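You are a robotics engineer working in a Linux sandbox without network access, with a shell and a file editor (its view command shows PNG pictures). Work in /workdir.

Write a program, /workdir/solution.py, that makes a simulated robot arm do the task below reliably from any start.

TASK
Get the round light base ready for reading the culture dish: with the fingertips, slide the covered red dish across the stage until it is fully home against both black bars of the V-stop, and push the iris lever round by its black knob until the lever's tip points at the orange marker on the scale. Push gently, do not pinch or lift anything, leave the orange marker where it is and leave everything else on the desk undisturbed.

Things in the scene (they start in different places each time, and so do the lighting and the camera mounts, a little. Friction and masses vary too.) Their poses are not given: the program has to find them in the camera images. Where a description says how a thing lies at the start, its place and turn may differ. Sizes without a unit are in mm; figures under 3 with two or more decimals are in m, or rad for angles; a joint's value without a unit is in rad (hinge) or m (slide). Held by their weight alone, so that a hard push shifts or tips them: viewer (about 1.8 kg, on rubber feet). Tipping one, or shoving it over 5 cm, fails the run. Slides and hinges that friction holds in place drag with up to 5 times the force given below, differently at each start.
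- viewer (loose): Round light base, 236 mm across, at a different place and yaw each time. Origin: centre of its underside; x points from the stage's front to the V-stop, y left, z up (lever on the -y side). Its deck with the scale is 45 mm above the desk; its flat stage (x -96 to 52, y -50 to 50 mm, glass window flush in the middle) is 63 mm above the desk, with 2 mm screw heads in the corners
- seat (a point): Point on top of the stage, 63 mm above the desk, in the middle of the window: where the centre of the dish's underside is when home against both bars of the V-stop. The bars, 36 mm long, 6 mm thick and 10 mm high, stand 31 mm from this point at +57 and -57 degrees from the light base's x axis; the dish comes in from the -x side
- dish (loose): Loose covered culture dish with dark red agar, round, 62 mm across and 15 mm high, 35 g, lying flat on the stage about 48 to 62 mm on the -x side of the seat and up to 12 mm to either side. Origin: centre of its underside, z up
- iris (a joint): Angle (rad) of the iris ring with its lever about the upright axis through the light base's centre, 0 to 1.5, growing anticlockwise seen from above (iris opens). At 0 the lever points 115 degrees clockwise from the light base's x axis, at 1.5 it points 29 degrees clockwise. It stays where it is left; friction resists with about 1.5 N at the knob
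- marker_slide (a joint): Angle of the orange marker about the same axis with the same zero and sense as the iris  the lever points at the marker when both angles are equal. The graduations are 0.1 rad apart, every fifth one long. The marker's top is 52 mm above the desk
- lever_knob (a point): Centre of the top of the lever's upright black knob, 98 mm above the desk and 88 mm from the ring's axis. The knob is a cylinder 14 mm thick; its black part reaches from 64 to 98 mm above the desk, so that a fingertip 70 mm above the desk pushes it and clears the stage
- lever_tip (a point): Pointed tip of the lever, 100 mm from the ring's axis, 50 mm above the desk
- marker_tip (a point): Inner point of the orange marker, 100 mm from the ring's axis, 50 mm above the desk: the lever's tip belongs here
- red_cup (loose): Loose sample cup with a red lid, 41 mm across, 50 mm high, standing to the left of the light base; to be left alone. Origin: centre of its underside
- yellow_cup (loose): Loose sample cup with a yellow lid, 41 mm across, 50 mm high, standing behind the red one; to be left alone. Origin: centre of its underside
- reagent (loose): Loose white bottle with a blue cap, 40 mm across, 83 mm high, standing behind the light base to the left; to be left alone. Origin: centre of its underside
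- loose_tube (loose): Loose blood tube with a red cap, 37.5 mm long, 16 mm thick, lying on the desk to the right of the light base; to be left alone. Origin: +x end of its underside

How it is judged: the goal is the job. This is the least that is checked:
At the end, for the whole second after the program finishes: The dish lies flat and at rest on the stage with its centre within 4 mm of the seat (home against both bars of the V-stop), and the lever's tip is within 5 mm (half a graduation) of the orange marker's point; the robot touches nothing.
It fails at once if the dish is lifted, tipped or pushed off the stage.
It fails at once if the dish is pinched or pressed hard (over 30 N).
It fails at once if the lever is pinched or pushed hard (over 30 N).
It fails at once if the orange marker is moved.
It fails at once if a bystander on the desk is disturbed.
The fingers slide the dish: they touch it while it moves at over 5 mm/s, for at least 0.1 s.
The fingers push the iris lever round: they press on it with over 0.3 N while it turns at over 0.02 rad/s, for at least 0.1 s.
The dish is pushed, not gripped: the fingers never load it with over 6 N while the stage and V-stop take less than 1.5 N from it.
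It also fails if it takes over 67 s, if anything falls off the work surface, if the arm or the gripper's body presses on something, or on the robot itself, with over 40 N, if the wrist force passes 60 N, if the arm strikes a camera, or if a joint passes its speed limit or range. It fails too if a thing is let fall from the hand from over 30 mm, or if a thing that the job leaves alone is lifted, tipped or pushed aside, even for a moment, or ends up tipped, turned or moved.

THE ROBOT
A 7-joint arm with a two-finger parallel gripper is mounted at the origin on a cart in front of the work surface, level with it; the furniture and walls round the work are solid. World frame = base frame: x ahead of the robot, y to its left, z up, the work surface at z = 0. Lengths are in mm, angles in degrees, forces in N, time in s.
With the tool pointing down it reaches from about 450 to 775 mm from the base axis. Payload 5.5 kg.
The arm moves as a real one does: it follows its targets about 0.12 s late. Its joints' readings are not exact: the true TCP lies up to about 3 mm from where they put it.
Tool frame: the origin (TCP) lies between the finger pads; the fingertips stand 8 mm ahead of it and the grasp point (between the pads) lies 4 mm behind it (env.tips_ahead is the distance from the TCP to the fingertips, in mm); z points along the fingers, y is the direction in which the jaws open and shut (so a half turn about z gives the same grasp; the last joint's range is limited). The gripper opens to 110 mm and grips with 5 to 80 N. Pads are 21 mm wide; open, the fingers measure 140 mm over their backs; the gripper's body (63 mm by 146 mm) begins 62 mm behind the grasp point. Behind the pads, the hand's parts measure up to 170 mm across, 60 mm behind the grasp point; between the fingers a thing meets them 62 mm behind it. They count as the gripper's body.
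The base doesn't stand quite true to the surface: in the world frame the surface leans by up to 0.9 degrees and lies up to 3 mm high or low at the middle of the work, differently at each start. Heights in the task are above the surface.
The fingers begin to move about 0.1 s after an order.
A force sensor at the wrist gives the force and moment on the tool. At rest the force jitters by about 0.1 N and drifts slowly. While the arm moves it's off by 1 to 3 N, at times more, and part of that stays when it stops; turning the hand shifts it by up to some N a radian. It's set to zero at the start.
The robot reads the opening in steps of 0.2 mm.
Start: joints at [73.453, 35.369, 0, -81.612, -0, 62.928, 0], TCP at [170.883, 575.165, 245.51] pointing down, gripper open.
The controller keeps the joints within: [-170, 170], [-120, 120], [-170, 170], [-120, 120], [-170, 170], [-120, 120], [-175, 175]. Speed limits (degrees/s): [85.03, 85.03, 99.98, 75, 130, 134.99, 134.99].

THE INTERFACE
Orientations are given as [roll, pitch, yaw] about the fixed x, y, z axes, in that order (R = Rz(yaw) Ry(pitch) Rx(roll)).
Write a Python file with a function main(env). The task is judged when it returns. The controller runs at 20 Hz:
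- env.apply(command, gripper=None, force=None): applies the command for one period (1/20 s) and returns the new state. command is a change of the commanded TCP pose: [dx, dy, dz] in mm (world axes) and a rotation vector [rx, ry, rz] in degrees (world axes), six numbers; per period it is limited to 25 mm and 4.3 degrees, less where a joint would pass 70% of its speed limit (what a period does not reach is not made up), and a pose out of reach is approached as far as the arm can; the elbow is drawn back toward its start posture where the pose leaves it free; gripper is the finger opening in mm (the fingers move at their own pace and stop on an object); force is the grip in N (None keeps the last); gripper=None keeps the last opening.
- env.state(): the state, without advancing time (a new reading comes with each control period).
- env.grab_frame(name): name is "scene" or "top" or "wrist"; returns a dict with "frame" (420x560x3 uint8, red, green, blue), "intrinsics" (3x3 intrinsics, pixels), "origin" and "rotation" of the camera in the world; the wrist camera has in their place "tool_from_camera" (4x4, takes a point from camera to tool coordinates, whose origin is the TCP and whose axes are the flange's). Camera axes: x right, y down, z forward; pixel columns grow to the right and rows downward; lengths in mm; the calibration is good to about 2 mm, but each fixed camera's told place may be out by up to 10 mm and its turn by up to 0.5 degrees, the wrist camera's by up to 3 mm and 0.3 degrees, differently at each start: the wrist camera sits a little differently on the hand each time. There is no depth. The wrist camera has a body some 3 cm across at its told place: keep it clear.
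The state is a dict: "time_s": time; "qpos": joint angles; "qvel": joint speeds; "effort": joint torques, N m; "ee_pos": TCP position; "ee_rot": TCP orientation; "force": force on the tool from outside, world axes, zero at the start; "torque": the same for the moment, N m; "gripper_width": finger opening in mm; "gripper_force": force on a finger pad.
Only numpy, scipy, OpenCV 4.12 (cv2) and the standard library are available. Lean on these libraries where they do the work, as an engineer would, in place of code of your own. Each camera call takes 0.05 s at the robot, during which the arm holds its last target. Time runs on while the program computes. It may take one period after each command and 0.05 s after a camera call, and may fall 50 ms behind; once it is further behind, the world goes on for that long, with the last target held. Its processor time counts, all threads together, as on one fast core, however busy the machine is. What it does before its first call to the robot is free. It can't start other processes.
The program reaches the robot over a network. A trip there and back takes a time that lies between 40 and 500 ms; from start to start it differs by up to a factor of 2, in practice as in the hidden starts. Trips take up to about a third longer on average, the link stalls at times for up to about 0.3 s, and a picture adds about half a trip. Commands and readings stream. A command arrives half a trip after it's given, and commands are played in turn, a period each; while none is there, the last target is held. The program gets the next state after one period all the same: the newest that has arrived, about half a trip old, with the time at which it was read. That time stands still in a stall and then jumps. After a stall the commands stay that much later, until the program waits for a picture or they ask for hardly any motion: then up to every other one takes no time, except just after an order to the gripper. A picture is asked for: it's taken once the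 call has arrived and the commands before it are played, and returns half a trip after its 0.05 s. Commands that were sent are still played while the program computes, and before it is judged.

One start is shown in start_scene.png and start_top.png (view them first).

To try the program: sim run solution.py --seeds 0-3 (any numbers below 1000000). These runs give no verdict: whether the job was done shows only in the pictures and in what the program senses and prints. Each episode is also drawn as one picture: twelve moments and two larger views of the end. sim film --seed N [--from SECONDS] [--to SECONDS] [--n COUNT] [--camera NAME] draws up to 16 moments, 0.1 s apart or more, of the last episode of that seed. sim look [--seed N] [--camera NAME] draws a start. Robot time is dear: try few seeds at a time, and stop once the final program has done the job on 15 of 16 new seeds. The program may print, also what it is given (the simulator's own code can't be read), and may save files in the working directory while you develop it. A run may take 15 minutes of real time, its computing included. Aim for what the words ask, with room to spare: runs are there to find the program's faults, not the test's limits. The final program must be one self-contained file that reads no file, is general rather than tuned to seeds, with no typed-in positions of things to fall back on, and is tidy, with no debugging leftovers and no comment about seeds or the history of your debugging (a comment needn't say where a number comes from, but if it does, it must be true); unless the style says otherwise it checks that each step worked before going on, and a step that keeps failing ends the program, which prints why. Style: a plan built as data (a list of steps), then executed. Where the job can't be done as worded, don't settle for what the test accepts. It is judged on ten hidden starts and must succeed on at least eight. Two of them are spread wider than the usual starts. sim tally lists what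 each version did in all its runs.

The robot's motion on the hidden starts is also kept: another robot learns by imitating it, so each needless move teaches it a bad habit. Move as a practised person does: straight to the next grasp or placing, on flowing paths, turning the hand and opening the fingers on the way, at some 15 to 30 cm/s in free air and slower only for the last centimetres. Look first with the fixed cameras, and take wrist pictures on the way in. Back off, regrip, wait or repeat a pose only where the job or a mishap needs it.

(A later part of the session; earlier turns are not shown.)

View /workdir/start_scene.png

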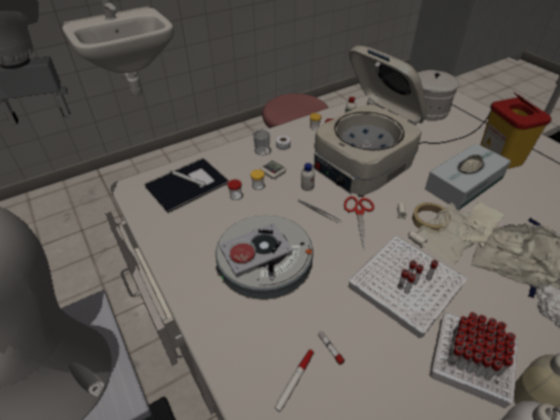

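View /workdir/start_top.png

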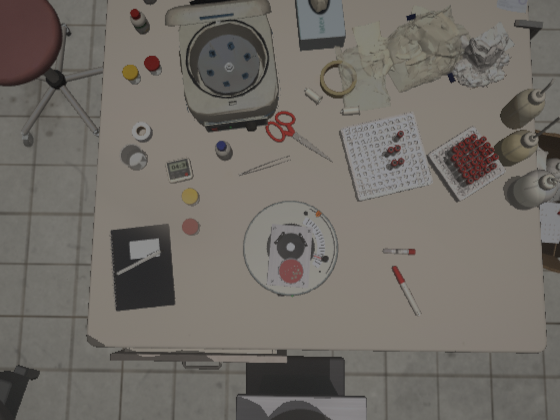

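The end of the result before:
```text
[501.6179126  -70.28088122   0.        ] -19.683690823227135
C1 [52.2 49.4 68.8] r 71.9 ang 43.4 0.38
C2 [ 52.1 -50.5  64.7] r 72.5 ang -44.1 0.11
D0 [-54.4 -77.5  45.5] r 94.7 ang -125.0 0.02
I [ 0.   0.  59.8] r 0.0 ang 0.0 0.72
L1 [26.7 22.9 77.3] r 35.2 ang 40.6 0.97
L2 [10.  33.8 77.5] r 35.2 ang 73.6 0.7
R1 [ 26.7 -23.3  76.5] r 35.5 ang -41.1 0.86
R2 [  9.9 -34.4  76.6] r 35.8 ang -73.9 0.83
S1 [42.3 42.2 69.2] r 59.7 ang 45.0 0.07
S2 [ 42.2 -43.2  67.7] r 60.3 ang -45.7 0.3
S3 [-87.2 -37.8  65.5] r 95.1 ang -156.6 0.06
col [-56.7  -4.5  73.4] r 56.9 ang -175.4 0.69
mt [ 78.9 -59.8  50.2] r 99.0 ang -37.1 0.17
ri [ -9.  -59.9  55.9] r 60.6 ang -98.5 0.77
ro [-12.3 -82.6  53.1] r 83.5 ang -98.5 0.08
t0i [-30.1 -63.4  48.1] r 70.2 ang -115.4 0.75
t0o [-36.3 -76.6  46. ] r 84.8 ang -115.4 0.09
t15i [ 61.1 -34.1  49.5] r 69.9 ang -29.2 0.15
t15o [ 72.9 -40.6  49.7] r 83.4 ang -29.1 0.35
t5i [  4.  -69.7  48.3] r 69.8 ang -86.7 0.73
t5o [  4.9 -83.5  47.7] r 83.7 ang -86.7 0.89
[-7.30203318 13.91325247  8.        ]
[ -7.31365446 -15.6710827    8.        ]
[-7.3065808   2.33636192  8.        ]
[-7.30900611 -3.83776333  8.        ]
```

```bash
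cd /workdir; cat > rng.py <<'E'
import pickle,cv2,numpy as np
from scipy.spatial.transform import Rotation as Ro
p=pickle.load(open('d/p0.pkl','rb')); f=p['top']; ref=f['frame']
R=Ro.from_euler('xyz',f['rotation'],degrees=True).as_matrix()
def bp(u,v,z):
    d=R@np.linalg.solve(f['intrinsics'],[u,v,1]); return f['origin']+d*(z-f['origin'][2])/d[2]
def edge(im):
    g=cv2.GaussianBlur(np.log(im.mean(2)+10).astype(np.float32),(0,0),1); return cv2.magnitude(cv2.Sobel(g,cv2.CV_32F,1,0),cv2.Sobel(g,cv2.CV_32F,0,1))
tp=edge(ref)[335:385,100:400]
for i in [1,2,3]+list(range(5,29)):
    im=cv2.imread(f'pics/look_{i}.png')[...,::-1]
    m=cv2.matchTemplate(edge(im)[310:410,70:430],tp,cv2.TM_CCOEFF_NORMED); _,s,_,l=cv2.minMaxLoc(m); sh=np.array(l)-[30,25]
    a=im.astype(float); red=((a[...,0]>1.35*a[...,1])&(a[...,0]>1.35*a[...,2])).astype(np.uint8); red[:200]=0; red[:,:200]=0;red[:,380:]=0
    n,lab,st,ce=cv2.connectedComponentsWithStats(red); k=1+st[1:,4].argmax()
    d=bp(*(ce[k]-sh),70); print(i,sh,round(s,2),d.round(),np.hypot(*d[:2]).round())
cv2.imwrite('d/v.png',cv2.resize(p['wrist']['frame'][220:380],None,fx=3,fy=3,interpolation=cv2.INTER_CUBIC)[...,::-1])
E
python rng.py
```

View /workdir/d/v.png

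```text
1 [ -5 -13] 0.56 [471.   3.  70.] 471.0
2 [  1 -10] 0.61 [493.  33.  70.] 494.0
3 [ 2 -9] 0.64 [495.  73.  70.] 500.0
5 [-2  4] 0.49 [438. 178.  70.] 473.0
6 [-1 -3] 0.65 [469.  31.  70.] 470.0
7 [ -7 -10] 0.59 [435.  23.  70.] 435.0
8 [-12  -9] 0.55 [475.  60.  70.] 479.0
9 [-4 -1] 0.65 [437.  93.  70.] 446.0
10 [ 2 -7] 0.54 [460.  50.  70.] 463.0
11 [-9 -8] 0.62 [457. -57.  70.] 461.0
12 [-2  7] 0.68 [448.  27.  70.] 448.0
13 [-10  -6] 0.59 [492. 174.  70.] 522.0
14 [  5 -12] 0.58 [497. 181.  70.] 529.0
15 [3 4] 0.58 [444.  70.  70.] 449.0
16 [ 3 -2] 0.66 [427.  76.  70.] 434.0
17 [ 0 -8] 0.62 [444. -65.  70.] 449.0
18 [  0 -10] 0.61 [446. 135.  70.] 466.0
19 [ 3 -4] 0.44 [448. 190.  70.] 487.0
20 [-1 -4] 0.64 [469. 179.  70.] 502.0
21 [-7 -7] 0.54 [479.  85.  70.] 486.0
22 [-12   1] 0.67 [462.  16.  70.] 463.0
23 [-4  0] 0.72 [505.  70.  70.] 510.0
24 [-17  -8] 0.57 [487.  18.  70.] 487.0
25 [  2 -10] 0.76 [416.  98.  70.] 427.0
26 [-13  -8] 0.58 [492.  22.  70.] 493.0
27 [-2 -2] 0.62 [518. 113.  70.] 530.0
28 [-13 -12] 0.59 [452. 133.  70.] 471.0
```

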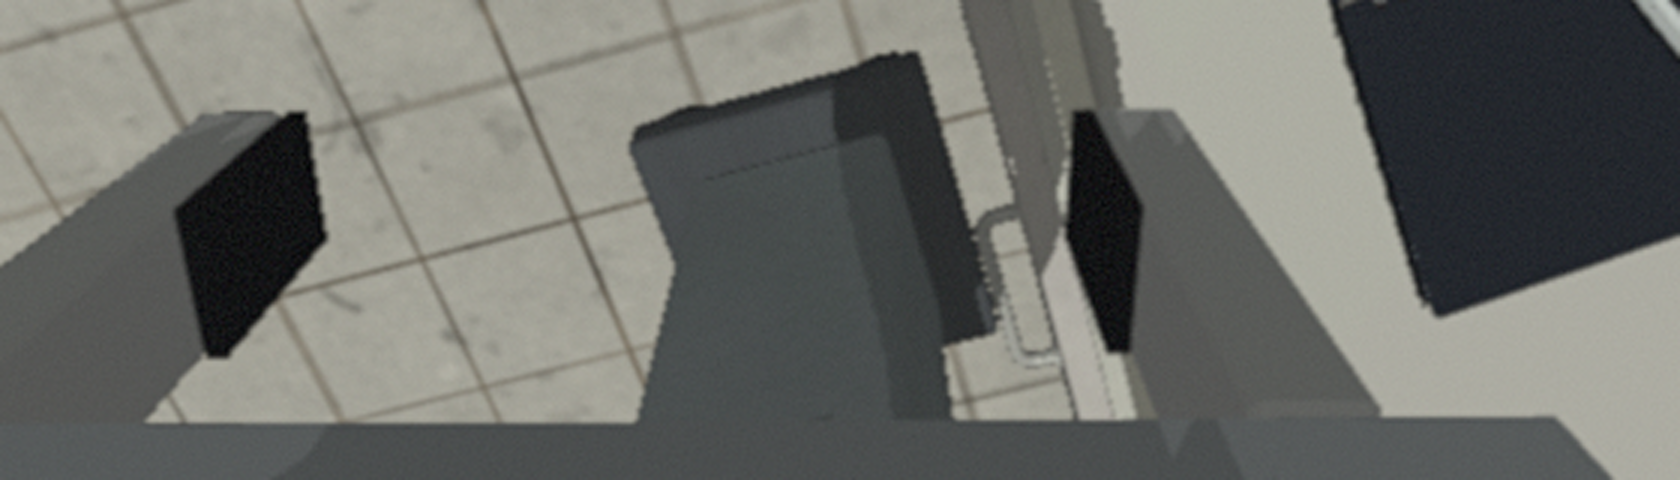

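```bash
cd /workdir; cat > solution.py <<'E'
"""Slide the culture dish home and turn the iris lever to the orange marker.

The closed fingers are used as one flat pusher. The top camera finds the light base; the wrist
camera measures it on the way in and again just before the end of each push, so that the last
millimetres are measured between things that are seen in the same picture.
Lengths are in mm, forces in N and angles in radians.
"""
from collections import namedtuple

import cv2
import numpy as np
from scipy.optimize import least_squares
from scipy.spatial.transform import Rotation

# The light base, in its own frame.
DECK_Z, STAGE_Z, BAR_TOP_Z = 45.3, 63.0, 73.5
BAR_BEARINGS = np.radians([57.0, -57.0])
SCALE_ZERO, SCALE_SPAN = np.radians(-115.0), 1.5
DISH_R, DISH_TOP_Z = 31.0, 78.0
AGAR_R, AGAR_BOTTOM_Z, AGAR_TOP_Z = 27.5, 64.0, 70.0
KNOB_ORBIT, KNOB_R, KNOB_TOP_Z = 88.0, 7.0, 98.0
TIP_ORBIT, LEVER_LINE_Z, MARKER_Z = 100.0, 50.5, 49.5

# The robot.
PERIOD = 0.05
HALF_FINGER = 10.5              # from the TCP to the fingers' pushing face
TOOL_LENGTH = 275.5             # from the wrist's centre to the TCP
SHOULDER = np.array([0.0, 0.0, 360.0])
MIN_WRIST_REACH = 428.0         # shoulder to wrist with the elbow 3 degrees off its limit
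MAX_LEAN = np.radians(22.0)

# The motion.
FREE_SPEED, NEAR_SPEED, PUSH_SPEED, CREEP_SPEED = 280.0, 160.0, 50.0, 12.0
ACCELERATION = 500.0
TURN_RADIUS = 250.0             # a radian of turn takes as long as this much travel
LOOK_Z, CLEAR_Z, DISH_PUSH_Z, KNOB_PUSH_Z = 165.0, 125.0, 69.0, 72.0
RUN_UP = 8.0                    # gap to a thing when the fingers arrive behind it
DISH_SHORT, LEVER_SHORT = 6.0, 8.0      # left to go at the picture before a push's end
SEAT_PRESS = 0.4                # travel past the seat that snugs the dish into the V-stop
DISH_FORCE_LIMIT, LEVER_FORCE_LIMIT = 8.0, 16.0
DISH_TOLERANCE, LEVER_TOLERANCE = 1.2, 1.5


class StepFailed(Exception):
    """A step did not work; the message says why."""


# ---------------------------------------------------------------- geometry

def direction(bearing):
    bearing = np.asarray(bearing, float)
    return np.stack([np.cos(bearing), np.sin(bearing), np.zeros_like(bearing)], axis=-1)


def polar(radius, bearing, z):
    return np.asarray(radius)[..., None] * direction(bearing) + [0.0, 0.0, z]


def bearing_of(vector):
    return np.arctan2(vector[1], vector[0])


def wrap(angle):
    return (angle + np.pi) % (2 * np.pi) - np.pi


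def grid(xs, ys, z):
    """Points of a level grid; x runs along the rows and y down the columns."""
    x, y = np.meshgrid(xs, ys)
    return np.dstack([x, y, np.full(x.shape, z)])


def span(low, high, step):
    return np.arange(low, high + step / 2, step)


def bezier(*points, n=60):
    t = np.linspace(0, 1, n)[:, None]
    a, b, c, d = points
    return (1 - t) ** 3 * a + 3 * t * (1 - t) ** 2 * b + 3 * t * t * (1 - t) * c + t ** 3 * d


class Frame:
    """Pose of the light base in the world: x, y, z, roll, pitch, yaw."""

    def __init__(self, pose):
        self.pose = np.array(pose, float)
        self.origin, self.yaw = self.pose[:3], self.pose[5]
        self.axes = Rotation.from_euler("xyz", self.pose[3:]).as_matrix()

    def to_world(self, points):
        return np.asarray(points) @ self.axes.T + self.origin

    def to_local(self, points):
        return (np.asarray(points) - self.origin) @ self.axes


# ---------------------------------------------------------------- vision

class View:
    """A picture with its camera. Its maps are logarithmic, so that shadows matter little."""

    def __init__(self, shot, axes, origin):
        self.intrinsics, self.axes, self.origin = shot["intrinsics"], axes, origin
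        self.rgb = shot["frame"].astype(np.float32)
        red, green, blue = cv2.split(np.log(self.rgb + 10))
        self.brightness = (red + green + blue) / 3
        self.redness = red - (green + blue) / 2
        self.orangeness = red - blue

    def project(self, points):
        rays = (points - self.origin) @ self.axes @ self.intrinsics.T
        return rays[..., :2] / rays[..., 2:]

    def unproject(self, pixel, z):
        ray = self.axes @ np.linalg.solve(self.intrinsics, [*pixel, 1.0])
        return self.origin + ray * (z - self.origin[2]) / ray[2]

    def sees(self, points):
        pixels = self.project(points)
        return np.all((pixels >= 0) & (pixels <= np.array(self.rgb.shape[1::-1]) - 1), axis=-1)

    def sample(self, image, points):
        pixels = self.project(points).astype(np.float32)
        return cv2.remap(image, pixels, None, cv2.INTER_LINEAR, borderMode=cv2.BORDER_REPLICATE)


def best_match(patch, template):
    """Score and offset (in cells, from the patch's middle) of the template's best place."""
    scores = cv2.matchTemplate(patch, template, cv2.TM_CCOEFF_NORMED)
    _, score, _, (col, row) = cv2.minMaxLoc(scores)
    if not (0 < row < scores.shape[0] - 1 and 0 < col < scores.shape[1] - 1):
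        return -1.0, np.zeros(2)
    offset = np.array([col, row]) - (np.array(scores.shape[::-1]) - 1) / 2
    for axis, (a, b, c) in enumerate((scores[row, col - 1:col + 2], scores[row - 1:row + 2, col])):
        offset[axis] += (c - a) / (2 * (2 * b - a - c) + 1e-9)
    return score, offset


STAGE_BOUNDS = (-18, 62, -62, 62)


def stage_template(cell):
    """The stage's far half from above: iris ring, window, iris opening and V-stop."""
    x0, x1, y0, y1 = STAGE_BOUNDS
    points = grid(span(x0, x1, 0.5), span(y0, y1, 0.5), 0.0)
    x, y = points[..., 0], points[..., 1]
    radius = np.hypot(x, y)
    image = np.ones(x.shape, np.float32)
    image[(radius < 57) & ((x > 52) | (abs(y) > 50))] = 0.3
    image[(radius < 31) & (radius > 10)] = 0.3
    for bearing in BAR_BEARINGS:
        across, along = points @ direction(bearing), points @ direction(bearing + np.pi / 2)
        image[(abs(across - 34) < 3) & (abs(along) < 18)] = 0.0
    stride = int(cell / 0.5)
    return np.ascontiguousarray(cv2.GaussianBlur(image, (0, 0), 1.5 * cell)[::stride, ::stride])


def search_base(view, guesses, reach, cell):
    """Match the stage within reach of each guessed frame; returns the best score and frame."""
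    x0, x1, y0, y1 = STAGE_BOUNDS
    template = stage_template(cell)
    points = grid(span(x0 - reach, x1 + reach, cell), span(y0 - reach, y1 + reach, cell), STAGE_Z + 2)
    found = []
    for guess in guesses:
        score, offset = best_match(view.sample(view.brightness, guess.to_world(points)), template)
        found.append((score, Frame([*guess.to_world([*(offset * cell), 0.0]), *guess.pose[3:]])))
    return max(found, key=lambda match: match[0])


def find_base_from_afar(view):
    """The light base and the dish (world), from the red discs of the dish's size."""
    _, _, stats, centres = cv2.connectedComponentsWithStats((view.redness > 0.3).astype(np.uint8))
    found = []
    for area, pixel in zip(stats[1:, cv2.CC_STAT_AREA], centres[1:]):
        dish = view.unproject(pixel, AGAR_TOP_Z)
        pixel_size = np.linalg.norm(view.unproject(pixel + [1, 0], AGAR_TOP_Z) - dish)
        if 0.7 < np.sqrt(area / np.pi) * pixel_size / AGAR_R < 1.25:
            guesses = [Frame([*(dish + 55 * direction(yaw))[:2], 0, 0, 0, yaw])
                       for yaw in np.radians(span(-90, 90, 2))]
            found.append((*search_base(view, guesses, reach=28, cell=2.0), dish))
    score, base, dish = max(found, key=lambda match: match[0], default=(0, None, None))
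    if score < 0.5:
        raise StepFailed("no light base with a red dish is to be seen")
    return base, dish


LANDMARK_CELL = 0.25
Landmark = namedtuple("Landmark", "point bearing template")


def landmark_template(half_size, shape):
    points = grid(*(span(-half, half, LANDMARK_CELL) for half in half_size), 0.0)
    image = shape(points[..., 0], points[..., 1]).astype(np.float32)
    return cv2.GaussianBlur(image, (0, 0), 0.4 / LANDMARK_CELL)


def bar_screws():
    """The two bright screws on each black bar."""
    template = landmark_template((2.5, 5), lambda x, y: np.hypot(x, y) < 2)
    return [Landmark(polar(34.0, bearing, BAR_TOP_Z) + along * direction(bearing + np.pi / 2),
                     bearing, template) for bearing in BAR_BEARINGS for along in (-10, 10)]


def graduations():
    """The dark strokes of the scale."""
    marks = []
    for index in range(16):
        half = 7.0 if index % 5 == 0 else 4.5
        template = landmark_template((half + 1.5, 2), lambda x, y: (abs(x) > half) | (abs(y) > 0.4))
        bearing = SCALE_ZERO + 0.1 * index
        marks.append(Landmark(polar(84.0 - half, bearing, DECK_Z), bearing, template))
    return marks


SCREWS, GRADUATIONS = bar_screws(), graduations()


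def sight(view, base, landmarks, reach):
    """(point, pixel) for each landmark that is found within reach of where it should be."""
    sightings = []
    for point, bearing, template in landmarks:
        if not view.sees(base.to_world(point)):
            continue
        spot = Frame([*point, 0, 0, bearing])
        half_y, half_x = (np.array(template.shape) - 1) / 2 * LANDMARK_CELL + reach
        cells = grid(span(-half_x, half_x, LANDMARK_CELL), span(-half_y, half_y, LANDMARK_CELL), 0.0)
        patch = view.sample(view.brightness, base.to_world(spot.to_world(cells)))
        score, offset = best_match(patch, template)
        if score > 0.7:
            seen = base.to_world(spot.to_world([*(offset * LANDMARK_CELL), 0.0]))
            sightings.append((point, view.project(seen)))
    return sightings


def fit_base(view, guess):
    """Refine the base's pose on the bars' screws and then on the graduations as well."""
    expected = guess.pose * [1, 1, 1, 0, 0, 1]
    spread = np.array([5, 5, 4, 0.01, 0.01, 0.05])
    base = guess
    everything = SCREWS + GRADUATIONS
    for landmarks, reach, least in ((SCREWS, 7, 2), (everything, 3, 5), (everything, 2, 5)):
        sightings = sight(view, base, landmarks, reach)
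        if len(sightings) < least:
            raise StepFailed("too few of the base's landmarks are in the wrist picture")
        points, pixels = map(np.array, zip(*sightings))

        def misses(pose):
            return view.project(Frame(pose).to_world(points)) - pixels

        def residuals(pose):
            return np.r_[misses(pose).ravel() / 0.4, (pose - expected) / spread]

        base = Frame(least_squares(residuals, base.pose, loss="soft_l1", x_scale=spread).x)
    if np.median(np.linalg.norm(misses(base.pose), axis=1)) > 1.2:
        raise StepFailed("the landmarks in the wrist picture do not fit the base")
    return base


def find_dish(view, base, guess):
    """Centre of the dish's underside (base frame), from the outline of its agar."""
    centre = np.array([guess[0], guess[1], 0.0])
    outward = direction(np.radians(np.arange(0, 360, 4)))
    eye = base.to_local(view.origin)
    for reach in (12.0, 4.0):
        # Towards the camera the outline is the agar's lower edge, elsewhere its upper edge.
        facing = outward @ (eye - centre) > AGAR_R
        heights = np.where(facing, AGAR_BOTTOM_Z, AGAR_TOP_Z)[:, None] * [0, 0, 1]
        radii = span(AGAR_R - reach, AGAR_R + reach, 0.2)
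        spokes = centre + heights[:, None] + outward[:, None] * radii[:, None]
        redness = view.sample(view.redness, base.to_world(spokes))
        red = redness > 0.5 * np.median(redness[:, 0].clip(0.4, None))
        last = len(radii) - 1 - red[:, ::-1].argmax(axis=1)
        edge = spokes[np.arange(len(spokes)), last] + 0.1 * outward
        edge = edge[red.any(axis=1) & ~red[:, -1] & view.sees(base.to_world(edge)), :2]
        if len(edge) < 40:
            raise StepFailed("the dish is not where it should be")
        fit = least_squares(lambda c: np.linalg.norm(edge - c, axis=1) - AGAR_R, centre[:2],
                            loss="soft_l1", f_scale=0.3)
        centre[:2] = fit.x
    if np.median(abs(fit.fun)) > 1.2:
        raise StepFailed("the dish's outline is not round")
    return centre + [0, 0, STAGE_Z]


def find_on_scale(view, base, image, radii, z, contrast, name):
    """Bearing (base frame) of the most coloured thing in a band along the scale."""
    bearings = span(SCALE_ZERO - 0.2, SCALE_ZERO + SCALE_SPAN + 0.2, 0.002)
    points = base.to_world(polar(radii[:, None], bearings[None, :], z))
    band = view.sample(image, points)
    band = (band - np.median(band)) * view.sees(points)
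    level = np.percentile(band, 80, axis=0).max()
    if level < contrast:
        raise StepFailed(f"the {name} is not to be seen")
    profile = (band > level / 2).sum(axis=0)
    weights = profile * (abs(bearings - bearings[profile.argmax()]) < 0.15)
    return np.average(bearings, weights=weights)


def find_lever(view, base):
    return find_on_scale(view, base, view.redness, span(62, 81, 0.5), LEVER_LINE_Z, 0.25,
                         "lever's red line")


def find_marker(view, base):
    return find_on_scale(view, base, view.orangeness, span(101, 114, 0.5), MARKER_Z, 0.35,
                         "orange marker")


# ---------------------------------------------------------------- the arm

class Arm:
    """Moves the hand through poses [x, y, z, heading, lean].

    x, y, z is the toe: the middle of the lower edge of the fingers' pushing face, which is on the
    wrist camera's side. The heading is where that face looks; a lean tips the hand forward over it.
    """

    def __init__(self, env):
        self.env = env
        self.toe = np.array([-HALF_FINGER, 0.0, env.tips_ahead])
        self.state = env.state()
        self.opening = None
        self.pose = None
        self.resync()

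    def resync(self):
        """Take the pose at which the arm rests as the commanded one."""
        self.position = np.array(self.state["ee_pos"], float)
        self.rotation = Rotation.from_euler("xyz", self.state["ee_rot"], degrees=True)
        ahead = self.rotation.apply([-1, 0, 0])
        self.pose = np.r_[self.position + self.rotation.apply(self.toe),
                          bearing_of(ahead), -np.arcsin(ahead[2])]

    def tool(self, poses):
        """TCP position and orientation for hand poses."""
        rotation = Rotation.from_euler("ZY", poses[..., 3:] + [0, np.pi])
        return poses[..., :3] - rotation.apply(self.toe), rotation

    def can_reach(self, poses):
        position, rotation = self.tool(poses)
        wrist = position - rotation.apply([0, 0, TOOL_LENGTH])
        return np.linalg.norm(wrist - SHOULDER, axis=-1).min() >= MIN_WRIST_REACH

    def least_leaning(self, legs_for):
        """The legs for the smallest lean that keeps the wrist far enough from the shoulder."""
        for lean in span(0.0, MAX_LEAN, 0.01):
            legs = legs_for(lean)
            if self.can_reach(np.vstack([path for path, _ in legs])):
                return legs
        raise StepFailed("the light base stands too close to the robot")

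    def follow(self, legs, force_limit=None):
        """Run through legs (path, top speed) in one motion; False if the force stopped it."""
        path = np.vstack([self.pose] + [path for path, _ in legs])
        speed = np.concatenate([[0.0]] + [np.broadcast_to(top, len(path)) for path, top in legs])
        lengths = np.linalg.norm(np.diff(path, axis=0) * [1, 1, 1, TURN_RADIUS, TURN_RADIUS], axis=1)
        keep = np.r_[True, lengths > 1e-6]
        path, speed, lengths = path[keep], speed[keep], lengths[keep[1:]]
        if len(path) < 3:
            return True
        speed[-1] = 0.0
        for i, length in enumerate(lengths):
            speed[i + 1] = min(speed[i + 1], np.sqrt(speed[i] ** 2 + 2 * ACCELERATION * length))
        for i, length in reversed(list(enumerate(lengths))):
            speed[i] = min(speed[i], np.sqrt(speed[i + 1] ** 2 + 2 * ACCELERATION * length))
        times = np.r_[0, np.cumsum(2 * lengths / (speed[1:] + speed[:-1]))]
        # Averaging over three periods eases the changes of speed.
        ticks = np.arange(0, times[-1] + 3 * PERIOD, PERIOD)
        poses = np.column_stack([np.convolve(np.interp(ticks, times, column), np.ones(3) / 3)[2:-2]
                                 for column in path.T])
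        resting_force = np.array(self.state["force"])
        for pose in np.vstack([poses, path[-1]]):
            self.command(pose)
            if force_limit and np.linalg.norm(self.state["force"] - resting_force) > force_limit:
                return False
        return True

    def command(self, pose):
        position, rotation = self.tool(pose)
        turn = (rotation * self.rotation.inv()).as_rotvec(degrees=True)
        self.state = self.env.apply(np.r_[position - self.position, turn], gripper=self.opening)
        self.pose, self.position, self.rotation, self.opening = pose, position, rotation, None

    def fixed_view(self, name):
        shot = self.env.grab_frame(name)
        self.state = self.env.state()
        axes = Rotation.from_euler("xyz", shot["rotation"], degrees=True).as_matrix()
        return View(shot, axes, shot["origin"])

    def wrist_view(self):
        """A wrist picture, once the lagging arm has caught up with its commands."""
        for _ in range(2):
            self.command(self.pose)
        shot = self.env.grab_frame("wrist")
        self.state = self.env.state()
        for _ in range(12):
            if np.abs(self.state["qvel"]).max() < 1.5:
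                break
            self.command(self.pose)
        flange = Rotation.from_euler("xyz", self.state["ee_rot"], degrees=True).as_matrix()
        mount = shot["tool_from_camera"]
        return View(shot, flange @ mount[:3, :3], self.state["ee_pos"] + flange @ mount[:3, 3])


def shifted(pose, ahead=0.0, up=0.0):
    return pose + np.r_[ahead * direction(pose[3]) + [0, 0, up], 0, 0]


def line(start, end):
    return np.linspace(start, end, 40)


# ---------------------------------------------------------------- the job

class Job:
    """What is known of the scene, with the actions and checks that the plan is made of."""

    def __init__(self, env):
        self.arm = Arm(env)
        self.base = None            # Frame
        self.dish = None            # base frame
        self.lever = None           # bearings in the base frame
        self.marker = None
        self.face_error = 0.0       # how far ahead of the toe the wrist camera sees the face push

    # -- poses

    def behind_dish(self, dish, heading, lean):
        """The hand pose that just touches a dish at this place."""
        toe = self.base.to_world([dish[0], dish[1], DISH_PUSH_Z])
        stand_off = DISH_R + (DISH_TOP_Z - DISH_PUSH_Z) * np.tan(lean)
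        return shifted(np.r_[toe, heading, lean], -stand_off)

    def beside_knob(self, bearing, sense, lean):
        """The hand pose that just touches a knob at this bearing, to turn it in this sense."""
        toe = self.base.to_world(polar(KNOB_ORBIT, bearing, KNOB_PUSH_Z))
        pose = shifted(np.r_[toe, self.base.yaw + bearing + np.pi / 2, lean], -self.face_error)
        if sense > 0:
            return shifted(pose, -KNOB_R - (KNOB_TOP_Z - KNOB_PUSH_Z) * np.tan(lean))
        return shifted(pose, KNOB_R + 2 * HALF_FINGER * np.cos(lean))

    def dish_gap(self):
        return np.hypot(*self.dish[:2])

    def lever_gap(self):
        return (self.marker - self.lever) * TIP_ORBIT

    def look(self):
        view = self.arm.wrist_view()
        self.base = fit_base(view, self.base)
        return view

    # -- actions

    def survey(self):
        view = self.arm.fixed_view("top")
        self.base, dish = find_base_from_afar(view)
        self.dish = self.base.to_local(dish)
        self.marker = find_marker(view, self.base)

    def swing_over_dish(self):
        """Swing round the robot's base to above the dish, shutting the fingers on the way."""
        toe = self.base.to_world([self.dish[0], self.dish[1], LOOK_Z])
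        start, end = self.arm.pose, np.r_[toe, self.base.yaw + bearing_of(-self.dish), 0.0]
        while not self.arm.can_reach(shifted(end, -4.0)):
            end[:3] += 2.0 * direction(bearing_of(end))
        path = np.linspace(start, end, 80)
        radii = np.linspace(np.hypot(*start[:2]), np.hypot(*end[:2]), len(path))
        bearings = np.linspace(bearing_of(start), bearing_of(end), len(path))
        path[:, :2] = polar(radii, bearings, 0.0)[:, :2]
        self.arm.opening = 0.0
        self.arm.follow([(path, FREE_SPEED)])

    def measure_base(self):
        view = self.arm.wrist_view()
        self.arm.resync()
        rough = self.base
        guesses = [Frame(rough.pose + [0, 0, 0, 0, 0, turn]) for turn in np.radians(span(-12, 12, 2))]
        score, guess = search_base(view, guesses, reach=36, cell=1.0)
        if score < 0.5:
            raise StepFailed("the stage is not in the wrist picture")
        base = fit_base(view, guess)
        self.dish = find_dish(view, base, self.dish)
        self.lever = find_lever(view, base)
        self.marker += rough.yaw - base.yaw
        self.base = base

    def slide_dish(self):
        """Come down behind the dish and slide it to just short of the seat."""
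        start, heading = self.arm.pose, self.base.yaw + bearing_of(-self.dish)

        def legs(lean):
            touch = self.behind_dish(self.dish, heading, lean)
            ready = shifted(touch, -RUN_UP / 2)
            descent = bezier(start, shifted(touch, -RUN_UP - 6, 0.6 * (start[2] - touch[2])),
                             shifted(touch, -RUN_UP - 8), ready)
            end = shifted(self.behind_dish([0, 0], heading, lean), -DISH_SHORT)
            slowing = np.interp(descent[:, 2] - touch[2], [5, 40], [PUSH_SPEED, NEAR_SPEED])
            return [(descent, slowing), (line(ready, end), PUSH_SPEED)]

        self.push(self.arm.least_leaning(legs), DISH_FORCE_LIMIT, "dish")
        heading, lean = self.arm.pose[3:]
        view = self.look()
        self.dish = find_dish(view, self.base, -DISH_SHORT * direction(heading - self.base.yaw))
        self.face_error = (self.behind_dish(self.dish, heading, lean) - self.arm.pose)[:3] @ direction(heading)

    def seat_dish(self):
        """Creep the measured rest of the way; the bars guide the dish sideways."""
        start = self.arm.pose
        rest = -self.dish @ direction(start[3] - self.base.yaw)
        self.arm.follow([(line(start, shifted(start, rest + SEAT_PRESS)), CREEP_SPEED)], DISH_FORCE_LIMIT)
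        view = self.look()
        self.dish = find_dish(view, self.base, [0, 0])
        self.lever = find_lever(view, self.base)

    def turn_lever(self):
        """Go round from the dish to the knob and push it to just short of the marker."""
        self.sweep_knob(LEVER_SHORT, from_dish=True)

    def trim_lever(self):
        """Creep the measured rest of the way, or come from the other side after an overshoot."""
        if abs(self.lever_gap()) <= LEVER_TOLERANCE / 2:
            return
        if self.lever_gap() < 0 or not self.at_knob:
            self.sweep_knob(0.0, from_dish=False)
            return
        start = self.arm.pose
        turns = np.linspace(0, self.marker - self.lever, 40)
        path = np.array([self.beside_knob(self.lever + turn, 1, start[4]) for turn in turns])
        self.push([(path - path[0] + start, CREEP_SPEED)], LEVER_FORCE_LIMIT, "lever")
        self.read_scale()

    def sweep_knob(self, short, from_dish):
        start, sense = self.arm.pose, np.sign(self.lever_gap())
        first = self.lever - sense * RUN_UP / KNOB_ORBIT
        last = self.marker - sense * min(short, abs(self.lever_gap())) / TIP_ORBIT

        def legs(lean):
            arc = np.array([self.beside_knob(b, sense, lean) for b in np.linspace(first, last, 60)])
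            if from_dish and sense > 0:
                way = bezier(start, shifted(start, -22, 10), shifted(arc[0], -28, 6), arc[0])
            else:
                way = np.vstack([self.lift_off(start, shifted(start, 0, CLEAR_Z - start[2]))])
            return [(way, NEAR_SPEED), (arc, PUSH_SPEED)]

        self.push(self.arm.least_leaning(legs), LEVER_FORCE_LIMIT, "lever")
        self.at_knob = sense > 0
        self.read_scale()

    def read_scale(self):
        view = self.look()
        self.lever, self.marker = find_lever(view, self.base), find_marker(view, self.base)

    def withdraw(self):
        start = self.arm.pose
        end = shifted(start, -15, LOOK_Z - 20 - start[2])
        self.arm.follow([(bezier(start, shifted(start, -12), shifted(start, -15, 15), end), NEAR_SPEED)])

    def inspect(self):
        view = self.look()
        self.lever, self.marker = find_lever(view, self.base), find_marker(view, self.base)
        self.dish = find_dish(view, self.base, [0, 0])

    def push(self, legs, force_limit, name):
        if not self.arm.follow(legs, force_limit):
            raise StepFailed(f"pushing the {name} took more than {force_limit:.0f} N")

    # -- checks

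    def check_dish_home(self):
        if self.dish_gap() > DISH_TOLERANCE:
            raise StepFailed(f"the dish is {self.dish_gap():.1f} mm from the seat")

    def check_lever_set(self):
        if abs(self.lever_gap()) > LEVER_TOLERANCE:
            raise StepFailed(f"the lever's tip is {self.lever_gap():.1f} mm short of the marker")


Step = namedtuple("Step", "name action check tries")

PLAN = [
    Step("find the light base", Job.survey, None, 3),
    Step("swing over the dish", Job.swing_over_dish, None, 1),
    Step("measure base, dish and lever", Job.measure_base, None, 3),
    Step("slide the dish", Job.slide_dish, None, 1),
    Step("seat the dish", Job.seat_dish, Job.check_dish_home, 3),
    Step("turn the lever", Job.turn_lever, None, 1),
    Step("trim the lever", Job.trim_lever, Job.check_lever_set, 4),
    Step("withdraw", Job.withdraw, None, 1),
    Step("inspect", Job.inspect, None, 2),
]


def run_step(job, step):
    for _ in range(step.tries):
        try:
            step.action(job)
            if step.check:
                step.check(job)
            return True
        except StepFailed as failure:
            print(f"{step.name}: {failure}")
    return False


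def main(env):
    job = Job(env)
    for step in PLAN:
        if not run_step(job, step):
            print(f"Giving up: could not {step.name}.")
            return
    print(f"Done: dish {job.dish_gap():.1f} mm from the seat, lever {job.lever_gap():.1f} mm from the marker.")
E
cat > off.py <<'E'
import pickle,cv2,numpy as np,time
from solution import *
import solution as S
np.set_printoptions(precision=2,suppress=True,linewidth=150)
p=pickle.load(open('d/p0.pkl','rb')); f=p['top']
ax=Rotation.from_euler('xyz',f['rotation'],degrees=True).as_matrix()
tiles=[]
for i in [0,1,2,3]+list(range(5,29)):
    g=dict(f); 
    if i: g['frame']=cv2.imread(f'pics/look_{i}.png')[...,::-1].copy()
    v=View(g,ax,f['origin']); t=time.time(); b,d=find_base_from_afar(v); m=find_marker(v,b)
    print(i,b.pose[:2],np.degrees(b.yaw).round(),b.to_local(d),round(m-SCALE_ZERO,2),round(search_base(v,[b],8,2.)[0],2),round(time.time()-t,2))
    im=v.sample(g['frame'],b.to_world(grid(span(-125,125,1),span(125,-125,-1),58.)))
    cv2.drawMarker(im,(125,125),(0,255,0),0,9); q=polar(120.,m,0); cv2.line(im,(125,125),(int(125+q[0]),int(125-q[1])),(0,0,255)); cv2.rectangle(im,(29,75),(177,175),(0,255,0))
    tiles.append(im)
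    if i==0: b0,d0,m0=b,b.to_local(d),m+b.yaw
cv2.imwrite('d/v.png',np.vstack([np.hstack(tiles[i:i+7]) for i in range(0,28,7)])[...,::-1])
w=pickle.load(open('d/w0.pkl','rb')); print(m0)
for k in 'abcdef':
    f,s=w[k]; R=Rotation.from_euler('xyz',s['ee_rot'],degrees=True).as_matrix(); T=f['tool_from_camera']
    v=View(f,R@T[:3,:3],s['ee_pos']+R@T[:3,3]); t=time.time()
    if k=='a':
        sc,b=search_base(v,[Frame(b0.pose+[0,0,0,0,0,t]) for t in np.radians(span(-12,12,2))],36,1.); print(sc,b.pose)
    b=fit_base(v,b); sg=sight(v,b,SCREWS+GRADUATIONS,2); print(k,b.pose[:3],np.degrees(b.pose[3:]),len(sg),np.array([np.linalg.norm(v.project(b.to_world(a))-c) for a,c in sg]),round(time.time()-t,2))
    for fn in (lambda:find_dish(v,b,d0),lambda:find_lever(v,b),lambda:find_marker(v,b)+b.yaw):
        try: print('    ',fn())
        except StepFailed as e: print('    ',e)
E
python off.py
```

View /workdir/d/v.png

```text
0 [506.44 -69.15] -22.0 [-52.47   7.55  70.  ] 1.4 0.9 3.88
1 [557.14  34.58] 20.0 [-58.52  -0.33  70.  ] 0.8 0.89 4.7
2 [565.72  12.34] -16.0 [-52.28   3.74  70.  ] 1.22 0.94 3.77
3 [574.99  74.85] 4.0 [-58.75  -2.06  70.  ] 0.88 0.87 3.74
5 [481.06 171.66] -14.0 [-53.12  -1.82  70.  ] 1.1 0.87 3.92
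6 [535.29  29.79] -8.0 [-58.97  -4.28  70.  ] 1.41 0.96 4.01
7 [504.51  30.56] -6.0 [-46.85   4.06  70.  ] 0.87 0.91 3.18
8 [553.87  70.89] -10.0 [-59.68   8.02  70.  ] 1.08 0.88 4.07
9 [486.25 115.88] 12.0 [-48.87  -2.86  70.  ] 1.11 0.95 4.34
10 [528.51  45.85] 10.0 [-50.83   8.6   70.  ] 1.07 0.96 3.39
11 [531.38 -37.78] -12.0 [-54.24  -9.44  70.  ] 1.37 0.93 3.93
12 [483.64   2.97] -18.0 [-59.06  11.41  70.  ] 1.14 0.79 4.03
13 [560.72 191.19] -14.0 [-54.74  -6.34  70.  ] 1.31 0.88 3.86
14 [584.9  151.24] -8.0 [-61.5  10.2  70. ] 1.38 0.84 2.93
15 [486.64  77.59] 16.0 [-54.58   0.68  70.  ] 1.13 0.91 2.96
16 [485.82  59.43] -18.0 [-54.13  -8.06  70.  ] 1.39 0.93 3.06
17 [516.03 -58.35] -6.0 [-52.48 -12.35  70.  ] 1.28 0.95 3.48
18 [530.45 132.36] -4.0 [-61.02  -1.84  70.  ] 0.81 0.88 3.3
19 [503.26 166.76] -14.0 [-47.92   4.64  70.  ] 0.84 0.92 3.03
20 [530.86 159.5 ] -16.0 [-56.37   7.02  70.  ] 1.35 0.95 2.06
21 [551.11 115.92] 0.0 [-55.57 -13.77  70.  ] 1.11 0.76 3.17
22 [505.36  19.36] -18.0 [-50.92  10.15  70.  ] 1.21 0.85 2.11
23 [560.16  73.53] 4.0 [-54.74   9.52  70.  ] 1.16 0.96 3.1
24 [552.43  35.65] -18.0 [-51.02   7.57  70.  ] 1.1 0.86 3.04
25 [493.04  92.33] 0.0 [-53.71   1.07  70.  ] 1.3 0.9 2.99
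26 [573.49  54.09] -8.0 [-61.39  -9.81  70.  ] 0.97 0.95 3.04
27 [571.24 124.32] 10.0 [-48.68   2.34  70.  ] 0.89 0.93 3.22
28 [525.26 150.28] -10.0 [-46.82   5.3   70.  ] 1.4 0.95 3.61
-0.9936138547851232
0.8119049668312073 [502.51 -70.88   0.     0.     0.    -0.35]
a [501.43 -69.9    2.38] [  0.46   0.07 -19.78] 16 [0.29 0.13 0.26 0.18 0.16 0.06 0.11 0.66 0.03 0.04 0.34 0.09 0.14 0.14 0.1  0.23] 0.43
     [-51.18   9.72  63.  ]
     -1.7115402492922145
     the orange marker is not to be seen
b [501.24 -69.79   1.94] [  0.38   0.09 -19.76] 15 [0.22 0.25 0.22 0.15 0.18 0.03 0.1  2.01 0.08 0.31 0.17 0.06 0.07 0.06 0.13] 0.22
     [-51.21   9.67  63.  ]
     -1.7118928188980111
     the orange marker is not to be seen
c [501.16 -69.75   2.57] [  0.52   0.09 -19.77] 14 [0.28 0.29 0.05 0.05 0.13 0.05 0.01 3.34 0.08 1.84 0.07 0.03 0.09 0.11] 0.21
     [-51.12   9.68  63.  ]
     -1.7114295802324053
     the orange marker is not to be seen
d [501.8  -69.58   3.52] [  0.84   0.12 -19.73] 18 [0.09 0.18 0.22 0.17 0.06 0.16 0.21 0.05 0.09 0.03 0.07 0.04 0.08 0.13 0.14 0.36 0.33 0.12] 0.31
     [-50.32   9.03  63.  ]
     -1.722923961430959
     -0.9937786754031597
e [501.36 -69.28   3.36] [  0.49   0.16 -19.62] 16 [0.26 0.37 0.75 0.73 0.15 0.16 0.21 0.22 0.12 0.57 0.06 0.07 1.28 0.08 0.15 0.17] 0.27
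     [-50.61  10.27  63.  ]
     -1.7275296680711667
     -0.9907228460631137
f [501.9  -70.01   4.18] [  0.92   0.42 -19.67] 11 [0.1  0.24 0.38 0.59 0.1  0.06 0.13 0.06 0.09 0.09 0.19] 0.28
     [-50.29   9.3   63.  ]
     the lever's red line is not to be seen
     -0.9869164252485727
```

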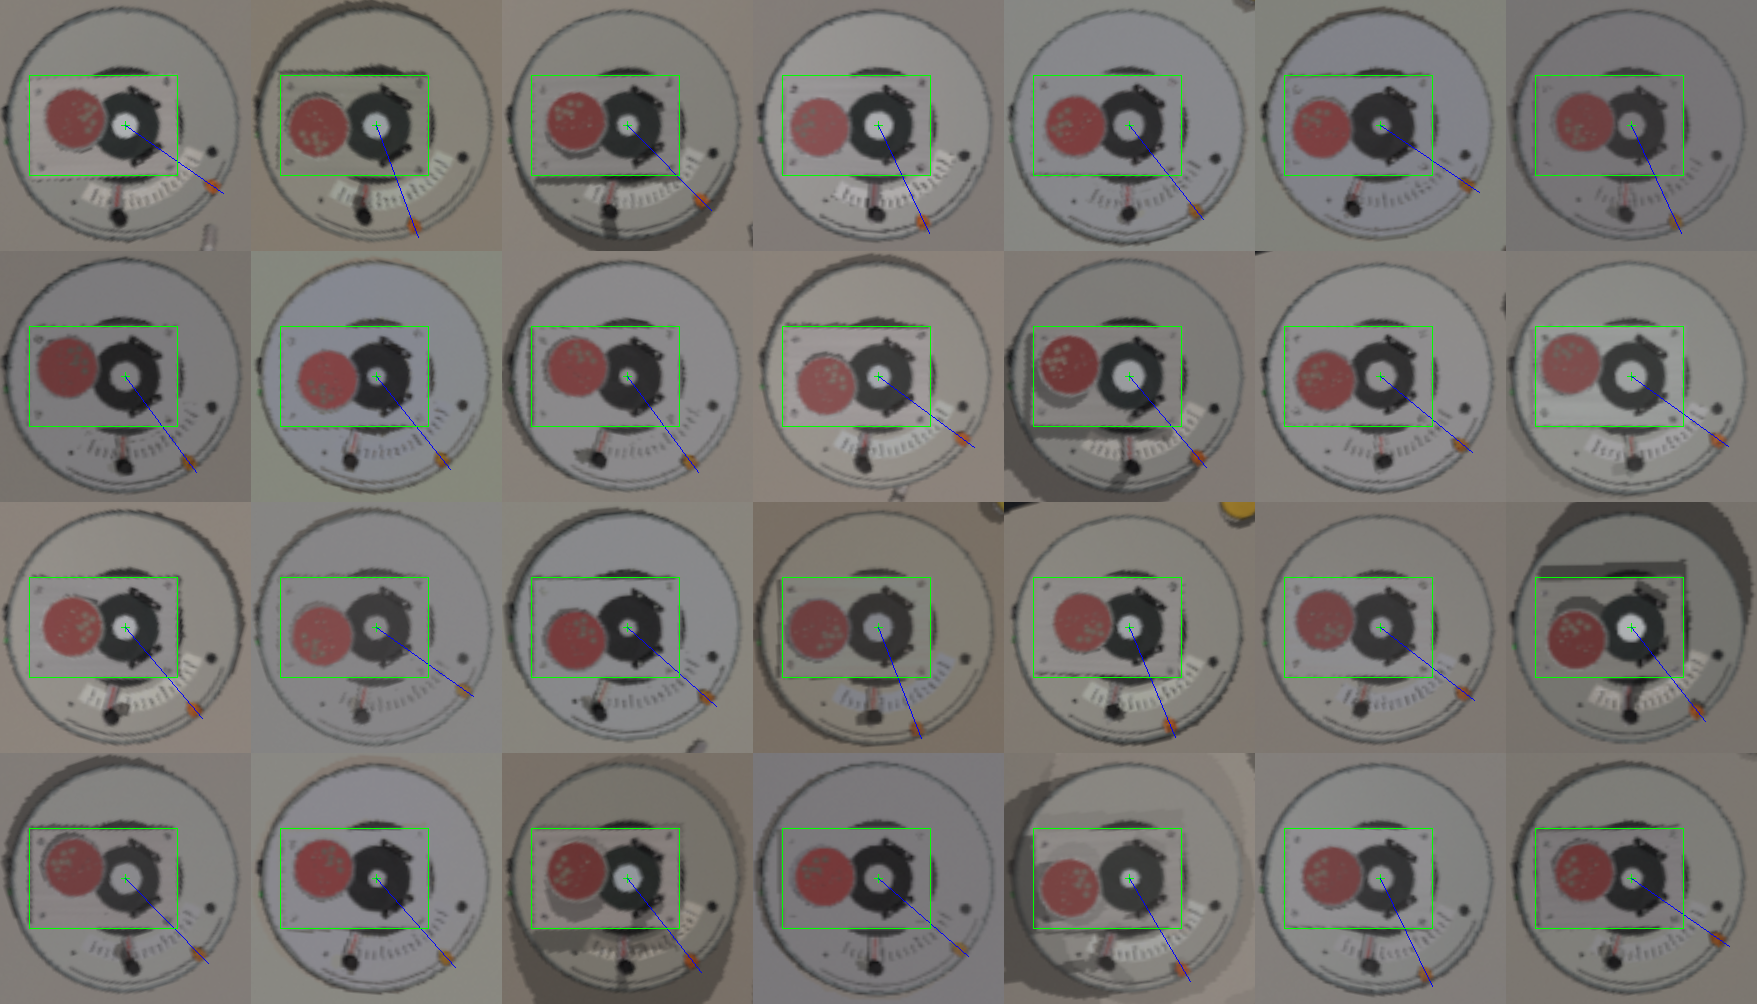

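```bash
cd /workdir; cat > cal.py <<'E'
import pickle,cv2,numpy as np,time
from solution import *
import solution as S
np.set_printoptions(precision=2,suppress=True,linewidth=150)
w=pickle.load(open('d/w0.pkl','rb'))
V={};O={}
b=Frame([501.4,-69.9,2.4,0,0,np.radians(-19.75)])
for k in 'abcdef':
    f,s=w[k]; R=Rotation.from_euler('xyz',s['ee_rot'],degrees=True).as_matrix(); T=f['tool_from_camera']
    V[k]=v=View(f,R@T[:3,:3],s['ee_pos']+R@T[:3,3]); bb=fit_base(v,b); O[k]=(bb,sight(v,bb,SCREWS+GRADUATIONS,2))
def adj(P,m):
    P=P.copy(); r=np.hypot(P[:,0],P[:,1]); scr=r<40; lng=(r>70)&(r<78); sh=r>78
    P[scr,2]+=m[0]; P[lng,:2]*=1+m[1]/77; P[sh,:2]*=1+m[2]/79.5; return P
def res(x):
    out=[]
    for i,k in enumerate(V):
        P,U=map(np.array,zip(*O[k][1])); d=x[9+3*i:12+3*i]
        out+=[((V[k].project(Frame(x[:6]).to_world(adj(P,x[6:9]))+d)-U)/.15).ravel(),d/.4]
    return np.concatenate(out)
r=least_squares(res,np.r_[b.pose,np.zeros(21)],loss='cauchy'); x=r.x; print(x[:3],np.degrees(x[3:6]),x[6:9],x[9:].reshape(-1,3),np.median(abs(r.fun))*.15)
B={k:Frame(x[:6]+np.r_[x[9+3*i:12+3*i],0,0,0]) for i,k in enumerate(V)}
for z in (50.5,51.5,52.5,53.5):
    S.LEVER_LINE_Z=z; print('lever',z,[round(100*find_lever(V[k],B[k]),2) for k in 'abcde'])
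for z in (48,49.5,51):
    S.MARKER_Z=z; print('marker',z,[round(100*find_marker(V[k],B[k]),2) for k in 'def'])
ls=S.least_squares
def spy(*a,**k):
    global last; last=ls(*a,**k); return last
S.least_squares=spy
for R_,zb,zt in [(R_,zb,zt) for R_ in (27.5,28,28.5) for zb in (64,65.5) for zt in (68,70,72)]:
    S.AGAR_R,S.AGAR_BOTTOM_Z,S.AGAR_TOP_Z=R_,zb,zt; o=[];e=[]
    for k in V: o.append(find_dish(V[k],B[k],[-51,9.6])[:2]); e.append(np.median(last.fun))
    print(R_,zb,zt,np.mean(o,0),np.std(o,0),np.array(e))
import cProfile,pstats
p=pickle.load(open('d/p0.pkl','rb')); f=p['top']
v=View(f,Rotation.from_euler('xyz',f['rotation'],degrees=True).as_matrix(),f['origin'])
cProfile.run('find_base_from_afar(v);fit_base(V["d"],b)','d/prof'); pstats.Stats('d/prof').sort_stats('tottime').print_stats(8)
E
python cal.py
```

```text
[501.64 -69.31   4.02] [  1.04   0.02 -19.71] [-0.58 -0.19 -0.13] [[-0.06 -0.03 -0.08]
 [-0.22  0.12 -0.65]
 [-0.32  0.02 -0.29]
 [ 0.38 -0.13  0.21]
 [ 0.09  0.25  0.15]
 [ 1.   -0.81  0.85]] 0.06699395091242621
lever 50.5 [np.float64(-171.16), np.float64(-171.15), np.float64(-171.15), np.float64(-172.21), np.float64(-172.77)]
lever 51.5 [np.float64(-171.18), np.float64(-171.2), np.float64(-171.18), np.float64(-171.85), np.float64(-172.24)]
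lever 52.5 [np.float64(-171.23), np.float64(-171.22), np.float64(-171.21), np.float64(-171.47), np.float64(-171.72)]
lever 53.5 [np.float64(-171.26), np.float64(-171.26), np.float64(-171.26), np.float64(-171.09), np.float64(-171.17)]
marker 48 [np.float64(-65.1), np.float64(-64.49), np.float64(-64.64)]
marker 49.5 [np.float64(-64.97), np.float64(-64.74), np.float64(-64.26)]
marker 51 [np.float64(-64.83), np.float64(-65.0), np.float64(-63.88)]
27.5 64 68 [-50.96   9.75] [0.37 0.78] [1.11 1.19 1.2  0.51 0.86 0.76]
27.5 64 70 [-50.42   9.69] [0.26 0.37] [0.81 0.79 0.77 0.3  0.2  0.09]
27.5 64 72 [-49.9    9.69] [0.35 0.28] [ 0.56  0.49  0.47 -0.04 -0.59 -0.54]
Traceback (most recent call last):
  File "/workdir/cal.py", line 32, in <module>
    for k in V: o.append(find_dish(V[k],B[k],[-51,9.6])[:2]); e.append(np.median(last.fun))
                         ~~~~~~~~~^^^^^^^^^^^^^^^^^^^^^
  File "/workdir/solution.py", line 282, in find_dish
    raise StepFailed("the dish's outline is not round")
solution.StepFailed: the dish's outline is not round
```

```bash
cd /workdir; sed -i 's/^for R_,zb,zt in .*/for R_,zb,zt in [(R_,zb,zt) for R_ in (27.8,28.1,28.4) for zb in (64,65.5) for zt in (70,71,72)]:/; s/    for k in V: o.append(find_dish(V\[k\],B\[k\],\[-51,9.6\])\[:2\]); e.append(np.median(last.fun))/    for k in V:\n        try: find_dish(V[k],B[k],[-51,9.6])\n        except StepFailed: pass\n        o.append(last.x); e.append(np.median(last.fun))/' cal.py; python cal.py | tail -42
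```

```text
lever 51.5 [np.float64(-171.18), np.float64(-171.2), np.float64(-171.18), np.float64(-171.85), np.float64(-172.24)]
lever 52.5 [np.float64(-171.23), np.float64(-171.22), np.float64(-171.21), np.float64(-171.47), np.float64(-171.72)]
lever 53.5 [np.float64(-171.26), np.float64(-171.26), np.float64(-171.26), np.float64(-171.09), np.float64(-171.17)]
marker 48 [np.float64(-65.1), np.float64(-64.49), np.float64(-64.64)]
marker 49.5 [np.float64(-64.97), np.float64(-64.74), np.float64(-64.26)]
marker 51 [np.float64(-64.83), np.float64(-65.0), np.float64(-63.88)]
27.8 64 70 [-50.46   9.79] [0.2  0.23] [ 0.54  0.53  0.51  0.14 -0.1  -0.1 ]
27.8 64 71 [-50.22   9.77] [0.24 0.18] [ 0.48  0.31  0.3  -0.02 -0.44 -0.38]
27.8 64 72 [-50.01   9.76] [0.27 0.25] [ 0.29  0.11  0.1  -0.05 -0.85 -0.57]
27.8 65.5 70 [-50.18   9.66] [0.42 0.36] [0.54 0.54 0.53 0.16 0.3  0.11]
27.8 65.5 71 [-49.9    9.64] [0.5  0.33] [ 0.49  0.33  0.33  0.12 -0.11 -0.08]
27.8 65.5 72 [-49.67   9.63] [0.53 0.39] [ 0.3   0.28  0.11 -0.02 -0.54 -0.37]
28.1 64 70 [-50.51   9.86] [0.14 0.14] [ 0.3   0.29  0.3   0.   -0.48 -0.3 ]
28.1 64 71 [-50.31   9.83] [0.18 0.17] [ 0.1   0.09  0.09 -0.05 -0.79 -0.48]
28.1 64 72 [-50.11   9.82] [0.26 0.25] [-0.09 -0.11 -0.11 -0.2  -1.13 -0.7 ]
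28.1 65.5 70 [-50.23   9.72] [0.38 0.26] [ 0.3   0.29  0.29  0.11 -0.08 -0.05]
28.1 65.5 71 [-49.99   9.7 ] [0.42 0.31] [ 0.11  0.08  0.08 -0.01 -0.44 -0.3 ]
28.1 65.5 72 [-49.79   9.7 ] [0.38 0.37] [-0.08 -0.1  -0.11 -0.07 -0.82 -0.45]
28.4 64 70 [-50.62   9.93] [0.15 0.11] [-0.08 -0.09 -0.1  -0.04 -0.71 -0.4 ]
28.4 64 71 [-50.44   9.95] [0.19 0.12] [-0.13 -0.29 -0.3  -0.09 -0.93 -0.52]
28.4 64 72 [-50.34   9.98] [0.21 0.12] [-0.3  -0.34 -0.51 -0.21 -0.94 -0.66]
28.4 65.5 70 [-50.28   9.8 ] [0.31 0.23] [-0.09 -0.07 -0.09 -0.03 -0.3  -0.26]
28.4 65.5 71 [-50.08   9.78] [0.31 0.28] [-0.11 -0.29 -0.3  -0.05 -0.71 -0.43]
28.4 65.5 72 [-49.94   9.81] [0.24 0.29] [-0.31 -0.33 -0.47 -0.07 -0.92 -0.56]
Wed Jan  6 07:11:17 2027    d/prof

         40742 function calls (40723 primitive calls) in 2.293 seconds

   Ordered by: internal time
   List reduced from 237 to 8 due to restriction <8>

   ncalls  tottime  percall  cumtime  percall filename:lineno(function)
      408    1.644    0.004    1.644    0.004 {matchTemplate}
     1080    0.150    0.000    0.153    0.000 /workdir/solution.py:91(to_world)
      631    0.142    0.000    0.142    0.000 /workdir/solution.py:111(project)
      913    0.072    0.000    0.092    0.000 /workdir/solution.py:86(__init__)
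      408    0.061    0.000    0.061    0.000 {remap}
        4    0.034    0.009    2.034    0.508 /workdir/solution.py:159(search_base)
      408    0.030    0.000    1.698    0.004 /workdir/solution.py:128(best_match)
      408    0.015    0.000    0.015    0.000 {minMaxLoc}
```

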